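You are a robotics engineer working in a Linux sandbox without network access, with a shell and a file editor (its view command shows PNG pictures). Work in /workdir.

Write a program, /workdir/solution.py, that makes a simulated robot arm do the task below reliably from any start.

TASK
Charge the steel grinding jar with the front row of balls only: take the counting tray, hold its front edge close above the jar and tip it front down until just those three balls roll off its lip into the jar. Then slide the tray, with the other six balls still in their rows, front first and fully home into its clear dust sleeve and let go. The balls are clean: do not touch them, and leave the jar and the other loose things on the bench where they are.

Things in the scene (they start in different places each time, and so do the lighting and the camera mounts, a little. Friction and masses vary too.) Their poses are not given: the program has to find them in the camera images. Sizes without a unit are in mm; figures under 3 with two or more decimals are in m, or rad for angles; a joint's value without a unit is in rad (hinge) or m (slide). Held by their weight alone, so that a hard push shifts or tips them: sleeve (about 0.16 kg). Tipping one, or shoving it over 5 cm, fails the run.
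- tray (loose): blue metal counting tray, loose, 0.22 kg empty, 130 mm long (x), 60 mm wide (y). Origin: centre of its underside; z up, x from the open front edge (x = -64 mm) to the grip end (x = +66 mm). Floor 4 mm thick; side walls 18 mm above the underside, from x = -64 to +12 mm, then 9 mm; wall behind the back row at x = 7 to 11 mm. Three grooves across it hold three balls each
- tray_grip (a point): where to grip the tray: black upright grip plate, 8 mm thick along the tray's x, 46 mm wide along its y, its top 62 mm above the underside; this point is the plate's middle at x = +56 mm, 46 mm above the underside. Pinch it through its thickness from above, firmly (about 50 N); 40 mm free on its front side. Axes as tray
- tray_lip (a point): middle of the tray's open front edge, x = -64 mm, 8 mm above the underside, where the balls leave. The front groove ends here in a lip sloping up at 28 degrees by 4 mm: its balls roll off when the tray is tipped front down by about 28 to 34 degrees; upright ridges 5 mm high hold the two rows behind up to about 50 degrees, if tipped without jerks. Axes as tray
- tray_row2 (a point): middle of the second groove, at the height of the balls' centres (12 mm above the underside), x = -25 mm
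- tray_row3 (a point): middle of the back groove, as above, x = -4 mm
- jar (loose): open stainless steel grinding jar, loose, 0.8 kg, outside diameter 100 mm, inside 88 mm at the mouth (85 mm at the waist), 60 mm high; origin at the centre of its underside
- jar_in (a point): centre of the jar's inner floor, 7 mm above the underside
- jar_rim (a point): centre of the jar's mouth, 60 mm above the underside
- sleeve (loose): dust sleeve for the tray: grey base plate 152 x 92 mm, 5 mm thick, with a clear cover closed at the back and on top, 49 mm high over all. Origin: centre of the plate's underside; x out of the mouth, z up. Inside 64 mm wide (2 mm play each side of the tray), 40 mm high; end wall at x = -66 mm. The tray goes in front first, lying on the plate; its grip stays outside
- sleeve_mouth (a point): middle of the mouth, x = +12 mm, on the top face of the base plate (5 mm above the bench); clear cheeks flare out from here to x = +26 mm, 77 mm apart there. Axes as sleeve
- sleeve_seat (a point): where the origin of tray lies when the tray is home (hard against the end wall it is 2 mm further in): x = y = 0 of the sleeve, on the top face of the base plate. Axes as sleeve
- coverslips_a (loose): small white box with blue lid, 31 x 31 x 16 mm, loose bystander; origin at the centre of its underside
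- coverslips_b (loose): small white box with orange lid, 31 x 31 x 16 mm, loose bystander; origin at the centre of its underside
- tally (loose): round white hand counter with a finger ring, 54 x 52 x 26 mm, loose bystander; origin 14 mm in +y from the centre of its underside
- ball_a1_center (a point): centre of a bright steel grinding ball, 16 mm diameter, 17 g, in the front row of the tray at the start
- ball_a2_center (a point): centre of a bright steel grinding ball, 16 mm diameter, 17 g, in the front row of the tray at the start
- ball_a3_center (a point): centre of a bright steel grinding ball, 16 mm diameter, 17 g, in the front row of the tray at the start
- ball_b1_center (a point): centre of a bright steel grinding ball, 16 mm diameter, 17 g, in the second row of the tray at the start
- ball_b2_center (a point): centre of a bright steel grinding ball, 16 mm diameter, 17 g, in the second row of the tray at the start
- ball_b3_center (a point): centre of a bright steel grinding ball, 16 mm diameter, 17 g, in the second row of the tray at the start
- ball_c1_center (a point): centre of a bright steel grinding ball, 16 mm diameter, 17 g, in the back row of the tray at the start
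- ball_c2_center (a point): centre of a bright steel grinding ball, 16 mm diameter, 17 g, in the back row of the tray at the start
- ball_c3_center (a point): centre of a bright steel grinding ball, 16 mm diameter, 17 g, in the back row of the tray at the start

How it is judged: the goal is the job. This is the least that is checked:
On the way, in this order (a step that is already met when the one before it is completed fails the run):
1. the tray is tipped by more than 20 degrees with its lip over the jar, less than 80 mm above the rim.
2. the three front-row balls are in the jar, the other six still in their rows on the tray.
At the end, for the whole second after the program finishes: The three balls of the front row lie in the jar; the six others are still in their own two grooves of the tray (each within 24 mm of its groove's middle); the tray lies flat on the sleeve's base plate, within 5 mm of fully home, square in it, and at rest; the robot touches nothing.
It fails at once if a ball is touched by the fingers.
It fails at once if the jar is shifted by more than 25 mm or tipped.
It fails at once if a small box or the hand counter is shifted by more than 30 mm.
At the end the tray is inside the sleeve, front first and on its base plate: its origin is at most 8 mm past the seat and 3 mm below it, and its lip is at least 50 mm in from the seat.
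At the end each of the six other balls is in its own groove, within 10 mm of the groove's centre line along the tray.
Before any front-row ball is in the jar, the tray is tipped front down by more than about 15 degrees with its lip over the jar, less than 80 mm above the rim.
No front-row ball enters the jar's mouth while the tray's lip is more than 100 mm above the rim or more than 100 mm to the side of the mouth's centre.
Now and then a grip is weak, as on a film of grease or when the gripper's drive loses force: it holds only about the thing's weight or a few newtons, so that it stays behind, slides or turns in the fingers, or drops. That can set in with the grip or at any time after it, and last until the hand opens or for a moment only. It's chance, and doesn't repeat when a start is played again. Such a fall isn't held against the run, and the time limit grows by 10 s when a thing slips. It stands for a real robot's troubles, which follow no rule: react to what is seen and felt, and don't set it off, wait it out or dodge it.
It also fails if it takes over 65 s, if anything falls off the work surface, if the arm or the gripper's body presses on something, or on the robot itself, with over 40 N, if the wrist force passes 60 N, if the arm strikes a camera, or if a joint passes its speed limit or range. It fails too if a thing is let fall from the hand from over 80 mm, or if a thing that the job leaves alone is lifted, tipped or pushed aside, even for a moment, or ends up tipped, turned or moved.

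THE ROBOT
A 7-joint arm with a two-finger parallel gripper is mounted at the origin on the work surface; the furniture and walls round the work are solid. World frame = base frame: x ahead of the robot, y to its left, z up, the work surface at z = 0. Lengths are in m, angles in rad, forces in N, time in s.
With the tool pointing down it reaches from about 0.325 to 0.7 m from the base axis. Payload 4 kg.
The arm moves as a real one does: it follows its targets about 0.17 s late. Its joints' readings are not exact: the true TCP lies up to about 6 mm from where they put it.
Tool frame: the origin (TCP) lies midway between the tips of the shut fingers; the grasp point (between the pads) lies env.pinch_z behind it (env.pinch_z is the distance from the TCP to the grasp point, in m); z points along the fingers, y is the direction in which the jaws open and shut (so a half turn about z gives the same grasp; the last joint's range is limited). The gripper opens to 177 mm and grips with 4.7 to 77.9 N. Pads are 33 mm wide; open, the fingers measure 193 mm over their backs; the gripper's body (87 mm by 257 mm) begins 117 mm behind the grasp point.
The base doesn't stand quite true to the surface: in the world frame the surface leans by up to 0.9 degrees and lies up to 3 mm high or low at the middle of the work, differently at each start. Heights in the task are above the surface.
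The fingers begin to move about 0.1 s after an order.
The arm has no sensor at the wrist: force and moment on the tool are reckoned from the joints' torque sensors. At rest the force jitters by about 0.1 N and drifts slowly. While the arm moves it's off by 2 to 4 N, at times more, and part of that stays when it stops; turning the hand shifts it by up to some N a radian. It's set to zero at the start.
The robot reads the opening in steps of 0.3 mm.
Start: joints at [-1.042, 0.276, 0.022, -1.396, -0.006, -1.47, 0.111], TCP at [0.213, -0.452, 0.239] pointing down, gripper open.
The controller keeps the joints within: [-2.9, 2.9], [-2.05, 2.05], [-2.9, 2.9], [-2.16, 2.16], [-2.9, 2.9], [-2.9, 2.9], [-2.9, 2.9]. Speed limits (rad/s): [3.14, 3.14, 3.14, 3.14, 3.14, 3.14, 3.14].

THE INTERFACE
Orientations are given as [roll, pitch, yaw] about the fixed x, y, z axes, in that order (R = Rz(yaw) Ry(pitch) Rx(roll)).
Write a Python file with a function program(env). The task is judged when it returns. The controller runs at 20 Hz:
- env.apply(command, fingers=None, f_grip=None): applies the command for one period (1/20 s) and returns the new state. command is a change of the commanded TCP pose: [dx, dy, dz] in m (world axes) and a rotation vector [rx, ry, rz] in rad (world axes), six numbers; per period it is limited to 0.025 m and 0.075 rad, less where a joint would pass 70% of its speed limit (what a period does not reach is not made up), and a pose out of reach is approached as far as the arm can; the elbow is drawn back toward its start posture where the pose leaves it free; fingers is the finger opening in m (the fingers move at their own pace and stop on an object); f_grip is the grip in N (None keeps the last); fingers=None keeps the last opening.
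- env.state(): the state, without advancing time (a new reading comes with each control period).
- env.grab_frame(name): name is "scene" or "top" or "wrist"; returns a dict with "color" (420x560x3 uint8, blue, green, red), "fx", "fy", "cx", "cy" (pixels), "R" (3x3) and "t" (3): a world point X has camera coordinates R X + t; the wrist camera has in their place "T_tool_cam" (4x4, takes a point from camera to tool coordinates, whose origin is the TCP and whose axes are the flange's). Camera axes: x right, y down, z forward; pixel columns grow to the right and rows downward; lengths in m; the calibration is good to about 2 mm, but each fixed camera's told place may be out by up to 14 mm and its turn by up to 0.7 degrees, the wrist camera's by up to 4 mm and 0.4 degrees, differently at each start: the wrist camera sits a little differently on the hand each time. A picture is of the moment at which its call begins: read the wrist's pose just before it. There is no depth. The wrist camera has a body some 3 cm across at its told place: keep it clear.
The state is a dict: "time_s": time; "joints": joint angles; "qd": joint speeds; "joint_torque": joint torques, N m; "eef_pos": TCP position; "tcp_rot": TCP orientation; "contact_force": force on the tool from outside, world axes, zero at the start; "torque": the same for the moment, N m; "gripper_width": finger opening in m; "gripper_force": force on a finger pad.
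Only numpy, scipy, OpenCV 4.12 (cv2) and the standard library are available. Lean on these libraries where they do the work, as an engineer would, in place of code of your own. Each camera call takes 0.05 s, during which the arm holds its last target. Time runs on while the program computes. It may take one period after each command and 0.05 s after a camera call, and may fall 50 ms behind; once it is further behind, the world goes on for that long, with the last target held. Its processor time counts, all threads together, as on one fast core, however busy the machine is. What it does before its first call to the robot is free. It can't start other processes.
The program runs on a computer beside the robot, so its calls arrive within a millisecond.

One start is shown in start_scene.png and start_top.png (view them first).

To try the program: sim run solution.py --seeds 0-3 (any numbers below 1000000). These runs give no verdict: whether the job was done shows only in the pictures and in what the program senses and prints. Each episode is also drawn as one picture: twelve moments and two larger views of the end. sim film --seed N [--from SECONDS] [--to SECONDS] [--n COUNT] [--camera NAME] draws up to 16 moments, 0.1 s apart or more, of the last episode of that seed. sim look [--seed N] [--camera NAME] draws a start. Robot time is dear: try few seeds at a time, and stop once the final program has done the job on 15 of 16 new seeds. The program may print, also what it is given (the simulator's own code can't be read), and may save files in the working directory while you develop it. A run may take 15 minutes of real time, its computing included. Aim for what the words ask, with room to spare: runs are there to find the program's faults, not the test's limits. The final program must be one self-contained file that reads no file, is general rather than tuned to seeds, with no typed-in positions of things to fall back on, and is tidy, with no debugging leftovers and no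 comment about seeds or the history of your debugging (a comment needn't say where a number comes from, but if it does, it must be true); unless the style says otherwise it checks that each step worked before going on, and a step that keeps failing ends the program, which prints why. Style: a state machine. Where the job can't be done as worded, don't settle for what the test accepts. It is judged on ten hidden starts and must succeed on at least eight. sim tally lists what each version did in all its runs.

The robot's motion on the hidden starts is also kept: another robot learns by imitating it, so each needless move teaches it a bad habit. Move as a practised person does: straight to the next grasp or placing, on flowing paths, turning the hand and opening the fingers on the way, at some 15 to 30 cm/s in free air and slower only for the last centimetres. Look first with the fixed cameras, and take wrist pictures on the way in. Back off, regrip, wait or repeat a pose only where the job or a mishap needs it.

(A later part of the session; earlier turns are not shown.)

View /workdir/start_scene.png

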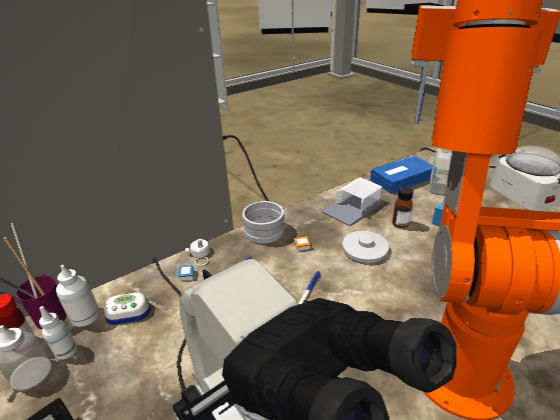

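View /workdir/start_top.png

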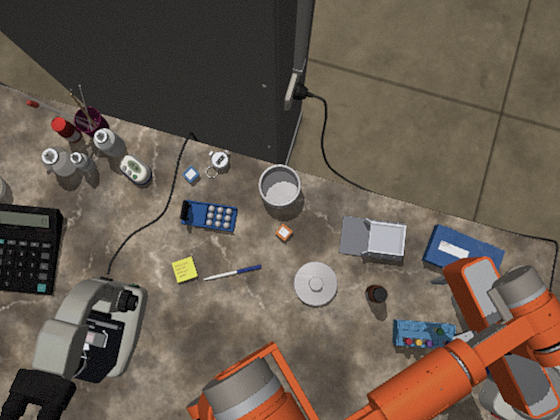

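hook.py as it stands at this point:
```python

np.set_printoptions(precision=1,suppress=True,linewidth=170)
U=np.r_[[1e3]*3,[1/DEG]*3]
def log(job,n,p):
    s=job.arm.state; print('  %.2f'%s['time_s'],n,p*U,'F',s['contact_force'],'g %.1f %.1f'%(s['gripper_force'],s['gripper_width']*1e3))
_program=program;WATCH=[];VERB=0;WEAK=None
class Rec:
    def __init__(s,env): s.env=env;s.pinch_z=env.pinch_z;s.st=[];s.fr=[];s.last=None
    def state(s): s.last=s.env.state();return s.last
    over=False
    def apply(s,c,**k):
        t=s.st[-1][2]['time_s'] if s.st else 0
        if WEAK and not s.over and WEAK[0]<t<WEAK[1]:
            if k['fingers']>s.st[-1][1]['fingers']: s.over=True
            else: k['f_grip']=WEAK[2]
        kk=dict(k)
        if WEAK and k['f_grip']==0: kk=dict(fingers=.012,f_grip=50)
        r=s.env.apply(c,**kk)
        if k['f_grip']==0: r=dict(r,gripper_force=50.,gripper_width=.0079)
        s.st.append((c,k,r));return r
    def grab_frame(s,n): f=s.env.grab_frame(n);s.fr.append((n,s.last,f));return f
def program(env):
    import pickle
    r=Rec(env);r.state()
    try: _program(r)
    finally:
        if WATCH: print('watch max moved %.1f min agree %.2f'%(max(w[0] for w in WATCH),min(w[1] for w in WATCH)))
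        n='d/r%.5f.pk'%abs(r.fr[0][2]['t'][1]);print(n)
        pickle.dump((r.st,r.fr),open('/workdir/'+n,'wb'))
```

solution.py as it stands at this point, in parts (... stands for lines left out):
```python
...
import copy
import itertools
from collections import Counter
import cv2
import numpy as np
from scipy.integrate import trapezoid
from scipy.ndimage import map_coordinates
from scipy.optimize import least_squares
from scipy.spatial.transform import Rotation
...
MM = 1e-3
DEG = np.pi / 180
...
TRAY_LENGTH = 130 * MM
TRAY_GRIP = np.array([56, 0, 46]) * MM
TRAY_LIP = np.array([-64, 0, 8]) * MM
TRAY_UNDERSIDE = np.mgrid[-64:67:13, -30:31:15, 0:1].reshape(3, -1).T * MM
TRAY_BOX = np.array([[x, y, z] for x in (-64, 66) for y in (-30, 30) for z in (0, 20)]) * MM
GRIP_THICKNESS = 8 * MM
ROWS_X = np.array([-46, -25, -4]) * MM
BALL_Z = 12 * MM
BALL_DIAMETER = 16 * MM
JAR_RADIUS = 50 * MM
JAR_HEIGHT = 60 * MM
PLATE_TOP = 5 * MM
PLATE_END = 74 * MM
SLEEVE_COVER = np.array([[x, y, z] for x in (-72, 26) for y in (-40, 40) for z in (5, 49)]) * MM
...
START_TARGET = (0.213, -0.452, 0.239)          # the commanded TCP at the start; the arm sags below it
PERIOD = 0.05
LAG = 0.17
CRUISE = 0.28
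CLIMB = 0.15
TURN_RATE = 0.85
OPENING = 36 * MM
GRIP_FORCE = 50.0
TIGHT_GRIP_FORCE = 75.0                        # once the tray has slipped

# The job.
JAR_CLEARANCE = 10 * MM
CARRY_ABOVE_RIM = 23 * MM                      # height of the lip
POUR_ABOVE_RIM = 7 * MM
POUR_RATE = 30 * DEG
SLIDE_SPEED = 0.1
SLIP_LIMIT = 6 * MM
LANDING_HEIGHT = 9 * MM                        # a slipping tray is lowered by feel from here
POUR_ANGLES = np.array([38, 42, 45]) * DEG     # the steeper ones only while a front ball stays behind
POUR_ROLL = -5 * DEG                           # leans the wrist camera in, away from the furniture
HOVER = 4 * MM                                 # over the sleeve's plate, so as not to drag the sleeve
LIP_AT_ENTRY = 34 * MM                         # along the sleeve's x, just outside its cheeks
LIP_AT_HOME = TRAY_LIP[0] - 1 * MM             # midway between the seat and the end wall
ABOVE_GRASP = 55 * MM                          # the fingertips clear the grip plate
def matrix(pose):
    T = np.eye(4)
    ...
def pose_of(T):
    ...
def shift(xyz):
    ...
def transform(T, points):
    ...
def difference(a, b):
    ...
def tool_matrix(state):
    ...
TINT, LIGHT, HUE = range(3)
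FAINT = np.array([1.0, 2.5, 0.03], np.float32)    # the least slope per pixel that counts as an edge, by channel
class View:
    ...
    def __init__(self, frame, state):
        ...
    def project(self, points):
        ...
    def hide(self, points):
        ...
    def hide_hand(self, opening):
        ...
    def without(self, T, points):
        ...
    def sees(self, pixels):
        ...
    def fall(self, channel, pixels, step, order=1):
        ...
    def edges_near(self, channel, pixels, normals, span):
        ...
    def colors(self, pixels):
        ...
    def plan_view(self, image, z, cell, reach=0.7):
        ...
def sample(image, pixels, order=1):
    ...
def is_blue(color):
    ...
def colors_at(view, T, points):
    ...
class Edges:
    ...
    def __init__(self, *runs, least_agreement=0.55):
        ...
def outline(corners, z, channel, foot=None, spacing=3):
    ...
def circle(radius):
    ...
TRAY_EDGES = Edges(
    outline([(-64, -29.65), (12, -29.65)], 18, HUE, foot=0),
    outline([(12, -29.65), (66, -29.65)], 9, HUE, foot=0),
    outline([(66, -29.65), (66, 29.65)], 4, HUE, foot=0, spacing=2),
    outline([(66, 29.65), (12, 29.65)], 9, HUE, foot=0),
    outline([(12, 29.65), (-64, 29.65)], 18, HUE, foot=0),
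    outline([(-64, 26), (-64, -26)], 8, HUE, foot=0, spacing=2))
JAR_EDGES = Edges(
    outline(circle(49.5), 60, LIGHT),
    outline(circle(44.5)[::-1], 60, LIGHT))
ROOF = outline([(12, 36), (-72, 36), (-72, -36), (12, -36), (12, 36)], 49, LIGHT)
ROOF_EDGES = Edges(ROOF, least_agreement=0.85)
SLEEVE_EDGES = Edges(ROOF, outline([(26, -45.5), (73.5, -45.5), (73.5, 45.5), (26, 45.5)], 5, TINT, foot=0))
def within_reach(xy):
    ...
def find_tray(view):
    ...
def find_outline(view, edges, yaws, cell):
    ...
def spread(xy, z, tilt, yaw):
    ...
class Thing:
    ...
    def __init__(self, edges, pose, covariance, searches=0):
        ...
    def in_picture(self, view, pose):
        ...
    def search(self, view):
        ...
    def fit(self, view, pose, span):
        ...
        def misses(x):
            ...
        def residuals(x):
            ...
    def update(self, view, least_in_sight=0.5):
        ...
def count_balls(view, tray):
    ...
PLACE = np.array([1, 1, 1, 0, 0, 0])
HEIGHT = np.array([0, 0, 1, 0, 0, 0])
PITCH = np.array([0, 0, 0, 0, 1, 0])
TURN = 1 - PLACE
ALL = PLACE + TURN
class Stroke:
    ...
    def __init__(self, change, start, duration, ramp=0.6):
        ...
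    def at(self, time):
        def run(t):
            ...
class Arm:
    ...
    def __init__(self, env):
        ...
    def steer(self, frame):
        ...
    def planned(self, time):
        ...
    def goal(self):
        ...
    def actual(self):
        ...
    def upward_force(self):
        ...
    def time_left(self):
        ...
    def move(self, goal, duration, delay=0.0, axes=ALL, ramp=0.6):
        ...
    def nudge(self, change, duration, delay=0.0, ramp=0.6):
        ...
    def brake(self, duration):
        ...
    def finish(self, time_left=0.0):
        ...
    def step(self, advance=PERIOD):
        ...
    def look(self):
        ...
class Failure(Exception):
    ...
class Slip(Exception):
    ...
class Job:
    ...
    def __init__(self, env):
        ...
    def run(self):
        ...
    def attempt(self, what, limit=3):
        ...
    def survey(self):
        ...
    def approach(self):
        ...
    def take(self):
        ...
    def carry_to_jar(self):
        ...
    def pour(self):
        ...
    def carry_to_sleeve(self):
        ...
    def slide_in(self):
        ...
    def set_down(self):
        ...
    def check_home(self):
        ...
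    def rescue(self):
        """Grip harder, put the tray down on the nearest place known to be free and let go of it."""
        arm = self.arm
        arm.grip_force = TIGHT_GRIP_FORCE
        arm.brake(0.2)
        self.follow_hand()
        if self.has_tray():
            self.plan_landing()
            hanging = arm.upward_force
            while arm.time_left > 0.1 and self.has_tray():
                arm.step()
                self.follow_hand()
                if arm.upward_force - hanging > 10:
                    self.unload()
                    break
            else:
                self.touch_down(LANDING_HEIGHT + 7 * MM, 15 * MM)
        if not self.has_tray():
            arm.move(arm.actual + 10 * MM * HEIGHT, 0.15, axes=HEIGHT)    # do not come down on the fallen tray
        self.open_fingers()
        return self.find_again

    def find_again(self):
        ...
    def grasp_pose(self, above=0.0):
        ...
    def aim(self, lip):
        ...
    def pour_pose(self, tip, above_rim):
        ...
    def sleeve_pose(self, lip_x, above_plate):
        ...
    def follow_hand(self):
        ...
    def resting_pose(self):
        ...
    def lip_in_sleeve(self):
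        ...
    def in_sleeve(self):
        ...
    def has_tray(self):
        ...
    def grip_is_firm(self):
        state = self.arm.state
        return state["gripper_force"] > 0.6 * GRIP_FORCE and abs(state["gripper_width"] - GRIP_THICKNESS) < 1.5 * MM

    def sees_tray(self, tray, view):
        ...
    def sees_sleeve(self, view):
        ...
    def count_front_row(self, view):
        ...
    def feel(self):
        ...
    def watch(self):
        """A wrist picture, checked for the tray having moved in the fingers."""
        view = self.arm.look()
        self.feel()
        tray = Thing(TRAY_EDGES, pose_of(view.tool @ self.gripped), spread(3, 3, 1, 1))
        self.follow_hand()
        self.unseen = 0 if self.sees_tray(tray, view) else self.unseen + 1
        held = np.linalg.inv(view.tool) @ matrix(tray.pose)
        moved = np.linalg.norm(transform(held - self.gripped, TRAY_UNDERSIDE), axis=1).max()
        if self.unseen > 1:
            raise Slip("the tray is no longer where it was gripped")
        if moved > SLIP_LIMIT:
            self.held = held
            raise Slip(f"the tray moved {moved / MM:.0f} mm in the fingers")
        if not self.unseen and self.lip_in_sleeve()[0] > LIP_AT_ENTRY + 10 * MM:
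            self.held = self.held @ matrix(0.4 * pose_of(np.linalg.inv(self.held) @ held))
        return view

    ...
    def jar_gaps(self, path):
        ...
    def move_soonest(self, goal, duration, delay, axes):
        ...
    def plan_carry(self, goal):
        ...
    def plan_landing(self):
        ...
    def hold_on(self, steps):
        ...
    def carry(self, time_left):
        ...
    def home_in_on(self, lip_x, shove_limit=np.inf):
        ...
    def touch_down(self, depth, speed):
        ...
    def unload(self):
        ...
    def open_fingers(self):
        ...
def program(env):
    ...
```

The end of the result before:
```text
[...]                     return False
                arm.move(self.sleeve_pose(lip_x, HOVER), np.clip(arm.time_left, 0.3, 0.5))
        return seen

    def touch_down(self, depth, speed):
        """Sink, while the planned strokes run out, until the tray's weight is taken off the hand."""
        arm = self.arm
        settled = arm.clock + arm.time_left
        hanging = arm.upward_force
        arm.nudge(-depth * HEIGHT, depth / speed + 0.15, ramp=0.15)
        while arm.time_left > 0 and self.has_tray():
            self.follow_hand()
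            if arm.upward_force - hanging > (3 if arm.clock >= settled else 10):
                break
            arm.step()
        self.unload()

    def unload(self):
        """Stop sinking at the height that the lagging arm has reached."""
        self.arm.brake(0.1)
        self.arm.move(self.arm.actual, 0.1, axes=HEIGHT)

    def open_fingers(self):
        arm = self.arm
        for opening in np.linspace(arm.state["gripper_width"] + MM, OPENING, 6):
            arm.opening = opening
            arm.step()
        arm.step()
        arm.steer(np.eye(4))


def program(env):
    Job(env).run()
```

```bash
cd /workdir; python3 - <<'E'
s=open('work.py').read()
a="""        tray = Thing(TRAY_EDGES, pose_of(view.tool @ self.gripped), spread(3, 3, 1, 1))
        self.follow_hand()
        self.unseen = 0 if self.sees_tray(tray, view) else self.unseen + 1
"""
assert a in s
s=s.replace(a,"""        self.follow_hand()
        tray = Thing(TRAY_EDGES, pose_of(view.tool @ self.gripped), spread(3, 3, 1, 1))
        seen = self.sees_tray(tray, view)
        if not seen and not self.in_sleeve():
            tray = Thing(TRAY_EDGES, tray.pose, spread(8, 15, 3, 2), searches=1)
            seen = self.sees_tray(tray, view)
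        self.unseen = 0 if seen else self.unseen + 1
""")
open('work.py','w').write(s)
h=open('hook.py').read()
h=h.replace("if k['f_grip']==0: r=","if k['f_grip']==0 and len(WEAK)==3: r=")
open('hook.py','w').write(h)
E
for w in "16 4.75,5.7,0" "17 9.75,10.0,0,1"; do set -- $w; cat work.py hook.py > dev.py; echo "WEAK=($2)" >> dev.py; sim run dev.py --seeds $1 | grep -v ' see \| jar '; done
```

```text
seed 16: ran (19.66 s, 0.41 s of it while the program computed)
  peaks (forces smoothed over 0.04 s; joint_speed as a share of its limit): {'wrist_N': 28.72, 'joint_speed': 0.3}
  printed:
    survey 0.0
    approach 0.4083
    take 3.0083
      3.16 pre [432.7  62.    5.2   0.1   0.5  83.4] F [4.1 1.2 0.6] g 0.0 36.0
      4.46 held [ 0.3 -1.2 -0.  -0.1 -0.   0. ] F [ 2.1 -0.3 -0.7] g 50.0 7.9
    [[38, 46, 49, 48], [46, 47, 49, 47], [41, 47, 49, 47]]
    carry_to_jar 4.5083
      4.96 watch 0 1.00 [  0.8   0.3 -10.1  -0.3  -0.8  -0. ] F [ 1.9 -0.5 -1.6] g 50.0 7.9
    Slip in carry_to_jar: the tray moved 11 mm in the fingers.
    rescue 5.0083
    find_again 6.0083
      6.06 found 0.96 [431.4  55.7   4.5  -0.1   0.2  83.7] F [3.9 4.7 5.9] g 5.1 32.5
    take 7.7083
      7.86 pre [430.8  52.9   5.   -0.1   0.3  84. ] F [ 2.6  0.4 -0.2] g 0.0 36.0
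      9.41 held [ 0.  -0.5  0.1 -0.1  0.2  0.3] F [3.6 2.6 3.1] g 75.0 7.6
    [[49, 45, 37, 7], [47, 49, 49, 49], [38, 49, 49, 49]]
    carry_to_jar 9.4583
    pour 10.8083
    [[0, 0, 0, 0], [41, 46, 47, 45], [44, 46, 47, 45]]
    carry_to_sleeve 13.0583
       sleeve moved [0.4 2.3]
    slide_in 15.0583
       sleeve moved [0.4 0.3]
    set_down 16.4583
      17.21 down [-2.  -1.2  5.2 -0.1  0.1 -0.3] F [ 1.9  3.  -0.2] g 75.0 7.6
      17.21 sleeve [ 409.5 -309.8    6.6    0.3    0.5   94.3] F [ 1.9  3.  -0.2] g 75.0 7.6
    check_home 18.2583
    home -1.9620220514002944 -0.7762880262026147 0.875
    Done: the front row is poured and the tray lies at x = -2.0 mm in the sleeve.
    watch max moved 11.3 min agree 0.75
    d/r0.45987.pk
seed 16 drawn, picture: /workdir/pics/film_35_16.png
1 run
seed 17: ran (24.12 s, 0.57 s of it while the program computed)
  peaks (forces smoothed over 0.04 s; joint_speed as a share of its limit): {'wrist_N': 8.18, 'joint_speed': 0.3}
  printed:
    survey 0.0
    approach 0.4583
    take 3.2583
      3.41 pre [428.   80.6   6.2  -0.1  -0.2  75.8] F [-0.4 -1.7  2.5] g 0.0 36.0
      4.71 held [ 0.3 -0.9  0.9 -0.1  0.  -0.1] F [-0.9 -3.   0.8] g 49.9 7.9
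    [[42, 48, 49, 46], [43, 48, 49, 46], [42, 48, 49, 46]]
    carry_to_jar 4.7583
    pour 5.8083
    [[0, 0, 0, 0], [43, 46, 47, 45], [42, 46, 47, 46]]
    carry_to_sleeve 8.0583
      9.91 feel [ 414.1 -177.    74.2   -1.1   -0.3   87.2] F [-2.4 -2.   1.9] g 0.0 10.3
    Slip in carry_to_sleeve: the grip went weak.
    rescue 9.9083
    find_again 10.2583
      10.31 found 0.95 [ 395.9 -202.3    6.    -0.2    2.7   95. ] F [-1.3  0.4  1.5] g 0.0 32.8
    take 11.925
      12.07 pre [ 395.9 -201.4    6.2   -0.2    2.9   95. ] F [-0.  -3.2  1.6] g 0.0 36.0
      13.62 held [ 0.3 -0.2  0.  -0.1  0.1 -0.1] F [-1.9 -2.9  2.1] g 74.9 7.6
    [[0, 0, 0, 0], [39, 46, 49, 48], [18, 39, 47, 48]]
    carry_to_sleeve 13.675
      13.78 feel [ 395.7 -201.4    5.8   -0.3    3.    94.6] F [-1.4 -3.   2.3] g 17.8 7.9
    Slip in carry_to_sleeve: the grip went weak.
    rescue 13.775
    find_again 15.225
      15.28 found 0.95 [ 395.2 -219.1    5.1    0.     3.3   87.8] F [-0.8  0.6 -0.3] g 0.0 32.2
    take 15.325
      15.47 pre [ 395.2 -219.     5.1    0.     3.2   87.7] F [-1.   0.4 -0.3] g 0.0 36.0
      16.32 held [ 0.2  0.1  0.7  0.1  0.1 -0. ] F [-1.5  0.3  4. ] g 75.0 7.6
    [[0, 0, 0, 0], [41, 46, 49, 48], [19, 39, 48, 48]]
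    carry_to_sleeve 16.375
      16.52 feel [ 394.5 -219.1    5.7    0.     3.2   87.1] F [-1.3  1.   4.5] g 28.4 7.9
    Slip in carry_to_sleeve: the grip went weak.
    rescue 16.575
    find_again 18.025
      18.07 found 0.96 [ 394.6 -218.2    4.7    0.     3.2   87.5] F [-2.8  1.5  0.7] g 0.0 32.2
    take 18.175
      18.32 pre [ 394.6 -218.2    4.9    0.     3.2   87.5] F [-2.6  1.1  0.9] g 0.0 36.0
      19.18 held [ 0.3  0.1  1.   0.1  0.  -0.1] F [-3.3  1.5  3.1] g 74.9 7.6
    [[0, 0, 0, 0], [41, 47, 47, 47], [22, 40, 47, 47]]
    carry_to_sleeve 19.225
       sleeve moved [0.2 0.2]
    slide_in 19.425
       sleeve moved [0.4 0.2]
    set_down 20.825
      21.62 down [-1.3 -1.5  4.6 -0.2 -0.  -0.5] F [0.  0.6 2.2] g 74.9 7.6
      21.62 sleeve [ 389.9 -313.9    1.2   -0.    -0.3   87.9] F [0.  0.6 2.2] g 74.9 7.6
    check_home 22.675
    home -1.3421831940178401 -0.8066320789376242 0.9183673469387755
    Done: the front row is poured and the tray lies at x = -1.3 mm in the sleeve.
    watch max moved 1.0 min agree 0.82
    d/r0.44952.pk
seed 17 drawn, picture: /workdir/pics/film_36_17.png
1 run
```

```bash
cd /workdir; python3 - <<'E'
import pickle,numpy as np,glob
np.set_printoptions(precision=1,suppress=True)
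st,fr=pickle.load(open('d/r0.44952.pk','rb'))
for a,b in ((13.4,15),(16.1,17.8),(19,19.8)):
    print([(round(r['gripper_force']),round(r['gripper_width']*1e3,1)) for c,k,r in st if a<r['time_s']<b])
for fn in glob.glob('d/r*'):
    st,fr=pickle.load(open(fn,'rb'));g=np.array([r['gripper_force']/k['f_grip'] for i,(c,k,r) in enumerate(st) if all(x[1]['fingers']==0 and x[1]['f_grip']>40 for x in st[max(i-3,0):i+1])]);print(np.sort(g)[:2]*100,end=' ')
E
```

```text
[(0, 19.0), (0, 14.4), (0, 9.1), (75, 7.6), (75, 7.6), (75, 7.6), (18, 7.9), (9, 7.9), (8, 7.9), (8, 7.9), (8, 7.9), (8, 7.9), (75, 7.6), (75, 7.6), (75, 7.6), (75, 7.6), (75, 7.6), (75, 7.6), (75, 7.6), (75, 7.6), (75, 7.6), (75, 7.6), (75, 7.6), (75, 7.6), (75, 7.6), (75, 7.6), (75, 7.6), (75, 7.6), (75, 7.6), (75, 7.6), (75, 7.6)]
[(0, 19.0), (0, 14.4), (0, 9.1), (75, 7.6), (75, 7.6), (75, 7.6), (33, 7.9), (28, 7.9), (28, 7.9), (28, 7.9), (28, 7.9), (28, 7.9), (28, 7.9), (28, 7.9), (75, 7.6), (75, 7.6), (75, 7.6), (75, 7.6), (75, 7.6), (75, 7.6), (75, 7.6), (75, 7.6), (75, 7.6), (75, 7.6), (75, 7.6), (75, 7.6), (75, 7.6), (75, 7.6), (75, 7.6), (75, 7.6), (75, 7.6), (75, 7.6)]
[(0, 14.4), (0, 9.1), (75, 7.6), (75, 7.6), (75, 7.6), (75, 7.6), (75, 7.6), (75, 7.6), (75, 7.6), (75, 7.6), (75, 7.6), (75, 7.6), (75, 7.6)]
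[99.9 99.9] [99.9 99.9] [100. 100.] [100. 100.] [100. 100.] [100. 100.] [99.1 99.8] [10.8 10.8] [100. 100.] [99.1 99.9] [ 99.1 100. ] [100. 100.] [99.8 99.8] [99.9 99.9] [98. 98.] [99.8 99.8] [ 99.9 100. ] [ 99.1 100. ] [100. 100.] [100. 100.] [99.1 99.7]
```

```bash
cd /workdir; sed -i 's/> 0.6 \* GRIP_FORCE and/> LEAST_GRIP_FORCE and/; s/^GRIP_FORCE = 50.0/GRIP_FORCE = 50.0\nLEAST_GRIP_FORCE = 20.0                        # about twice the force with which the full tray pries at the jaws/' work.py; grep -v '#DBG' work.py > solution.py; grep -n 'log(\|DBG\|VERB\|WATCH' solution.py; sim run solution.py --seeds 1000-1003
```

```text
seed 1000: ran (14.75 s, 0.4 s of it while the program computed)
  peaks (forces smoothed over 0.04 s; joint_speed as a share of its limit): {'wrist_N': 4.83, 'joint_speed': 0.31}
  printed:
    Done: the front row is poured and the tray lies at x = -1.8 mm in the sleeve.
seed 1001: ran (17.32 s, 0.47 s of it while the program computed)
  peaks (forces smoothed over 0.04 s; joint_speed as a share of its limit): {'wrist_N': 6.49, 'joint_speed': 0.31}
  printed:
    Slip in carry_to_jar: the grip went weak.
    Done: the front row is poured and the tray lies at x = -1.7 mm in the sleeve.
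seed 1002: ran (4.37 s, 0.42 s of it while the program computed)
  peaks (forces smoothed over 0.04 s; joint_speed as a share of its limit): {'wrist_N': 1.91, 'joint_speed': 0.29}
  printed:
    Stopped in approach: the wrist camera did not confirm what the top camera found.
seed 1003: ran (14.69 s, 0.39 s of it while the program computed)
  peaks (forces smoothed over 0.04 s; joint_speed as a share of its limit): {'wrist_N': 4.93, 'joint_speed': 0.31}
  printed:
    Done: the front row is poured and the tray lies at x = -1.1 mm in the sleeve.
seed 1000 drawn, picture: /workdir/pics/film_40_1000.png
seed 1001 drawn, picture: /workdir/pics/film_40_1001.png
seed 1002 drawn, picture: /workdir/pics/film_40_1002.png
seed 1003 drawn, picture: /workdir/pics/film_40_1003.png
4 run
```

```bash
cd /workdir; cat work.py hook.py > dev.py; sim run dev.py --seeds 1002 | tee o.txt; F=$(grep -o 'd/r.*pk' o.txt); cat > t8.py <<'E'
import pickle,sys
from work import *
np.set_printoptions(precision=1,suppress=True,linewidth=220);U=np.r_[[1e3]*3,[1/DEG]*3]
st,fr=pickle.load(open(sys.argv[1],'rb'));ims=[]
v=View(fr[0][2],fr[0][1]);T=[Thing(TRAY_EDGES,find_tray(v),spread(20,5,.4,5),2),Thing(JAR_EDGES,find_outline(v,JAR_EDGES,[0],.002),spread(20,5,.4,.1),2),Thing(SLEEVE_EDGES,find_outline(v,SLEEVE_EDGES,np.arange(-180,180,8)*DEG,.004),spread(20,5,.05,5),2)]
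for n,q,f in fr[:14]:
    v=View(f,q);im=v.color.copy()
    for s in T:
        s.agreement=0
        if n=='wrist': print(int(s.update(v,.8 if s.searches else .6)),(s.pose*U)[:3],'%.2f vis %.2f'%(s.agreement,len(s.in_picture(v,s.pose)[0])/len(s.edges.points)),end=' | ')
        for p in s.in_picture(v,s.pose)[1][::2]: cv2.circle(im,tuple(p.round().astype(int)),1,(0,0,255),-1)
    print();ims.append(im)
cv2.imwrite('m.png',np.vstack([np.hstack([ims[i] for i in r]) for r in ((0,4,6),(8,10,12))]))
E
python3 t8.py $F
```

View /workdir/m.png

```text
seed 1002: ran (14.69 s, 0.39 s of it while the program computed)
  peaks (forces smoothed over 0.04 s; joint_speed as a share of its limit): {'wrist_N': 8.21, 'joint_speed': 0.3}
  printed:
    survey 0.0
    approach 0.4417
      2.99 see [423.1  56.4   1.6   0.1   0.2  84.8] F [-0.4  3.2  0.6] g 0.0 36.0
      2.99 see [506.1 -78.3   1.9  -0.1   0.2  -0. ] F [-0.4  3.2  0.6] g 0.0 36.0
      2.99 see [ 370.8 -337.6    9.    -0.     0.1   82. ] F [-0.4  3.2  0.6] g 0.0 36.0
    take 3.0417
      3.19 pre [422.8  56.6   1.6   0.1   0.2  84.9] F [0.7 4.9 0.4] g 0.0 36.0
      4.49 held [-0.5 -1.4  2.3 -0.1 -0.  -0. ] F [-0.2  4.8 -2.1] g 50.0 7.9
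    [[39, 48, 49, 48], [40, 49, 49, 49], [39, 47, 49, 49]]
    carry_to_jar 4.5417
    pour 5.5917
      5.74 jar 0.92 [505.7 -82.3   2.7  -0.2   0.3   0. ] F [-1.1  5.3 -4.8] g 50.0 7.9
      5.94 jar 1.00 [505.2 -81.9   2.9  -0.2   0.3   0. ] F [ 0.6  3.3 -4. ] g 50.0 7.9
      6.14 jar 1.00 [504.7 -81.    2.9  -0.2   0.3   0. ] F [ 0.1  3.7 -4.9] g 50.0 7.9
      6.34 jar 0.99 [504.8 -81.2   3.   -0.3   0.3   0. ] F [ 0.4  5.6 -4. ] g 50.0 7.9
    [[0, 0, 0, 0], [41, 46, 47, 46], [41, 46, 47, 46]]
    carry_to_sleeve 7.8417
       sleeve moved [-1.4 -4.6]
    slide_in 9.8417
       sleeve moved [ 0.4 -1.3]
    set_down 11.2417
      12.24 down [-2.  -1.   2.7 -0.1  0.1 -0.1] F [-0.2  5.1  2.9] g 50.1 7.9
      12.24 sleeve [ 369.8 -343.5    7.5    0.1    0.3   81.8] F [-0.2  5.1  2.9] g 50.1 7.9
    check_home 13.2917
    home -2.6223022879795916 -0.9109054616204723 0.9166666666666666
    Done: the front row is poured and the tray lies at x = -2.6 mm in the sleeve.
    watch max moved 1.5 min agree 0.83
    d/r0.50269.pk
seed 1002 drawn, picture: /workdir/pics/film_41_1002.png
1 run

0 [429.6  39.7   0. ] 0.00 vis 0.00 | 0 [516. -90.   0.] 0.00 vis 0.09 | 0 [ 380. -356.    0.] 0.00 vis 0.79 | 
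0 [429.6  39.7   0. ] 0.00 vis 0.00 | 0 [516. -90.   0.] 0.00 vis 0.12 | 1 [ 369.6 -340.5    5.9] 0.97 vis 0.86 | 
0 [429.6  39.7   0. ] 0.00 vis 0.00 | 0 [516. -90.   0.] 0.00 vis 0.26 | 1 [ 370.4 -337.1    4. ] 0.84 vis 1.00 | 
0 [429.6  39.7   0. ] 0.00 vis 0.40 | 0 [516. -90.   0.] 0.00 vis 0.30 | 1 [ 370.4 -336.4    3.9] 0.78 vis 1.00 | 
0 [429.6  39.7   0. ] 0.00 vis 0.62 | 0 [516. -90.   0.] 0.00 vis 0.44 | 1 [ 370.6 -335.7    4.5] 0.74 vis 1.00 | 
0 [429.6  39.7   0. ] 0.00 vis 0.70 | 0 [516. -90.   0.] 0.00 vis 0.71 | 1 [ 371.1 -336.6    6.3] 0.69 vis 1.00 | 
1 [421.8  63.7   0.7] 0.88 vis 0.74 | 0 [516. -90.   0.] 0.44 vis 1.00 | 1 [ 371.  -336.9    7.7] 0.62 vis 1.00 | 
1 [422.7  61.4   2. ] 0.78 vis 1.00 | 0 [516. -90.   0.] 0.00 vis 0.70 | 1 [ 371.3 -337.8    9.6] 0.67 vis 1.00 | 
1 [423.9  59.8   2.3] 0.78 vis 1.00 | 0 [516. -90.   0.] 0.00 vis 0.68 | 1 [ 370.8 -337.6    9. ] 0.73 vis 0.79 | 
1 [424.4  58.9   2.9] 0.79 vis 1.00 | 0 [516. -90.   0.] 0.00 vis 0.76 | 0 [ 370.8 -337.6    9. ] 0.00 vis 0.51 | 
1 [424.3  59.5   2.8] 0.81 vis 1.00 | 1 [506.1 -79.6   1. ] 0.60 vis 1.00 | 0 [ 370.8 -337.6    9. ] 0.00 vis 0.32 | 
1 [424.1  59.4   2.3] 0.79 vis 0.99 | 0 [506.1 -79.6   1. ] 0.54 vis 1.00 | 0 [ 370.8 -337.6    9. ] 0.00 vis 0.00 | 
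1 [423.1  56.4   1.6] 0.78 vis 0.85 | 1 [506.1 -78.3   1.9] 0.61 vis 1.00 | 0 [ 370.8 -337.6    9. ] 0.00 vis 0.00 |
```

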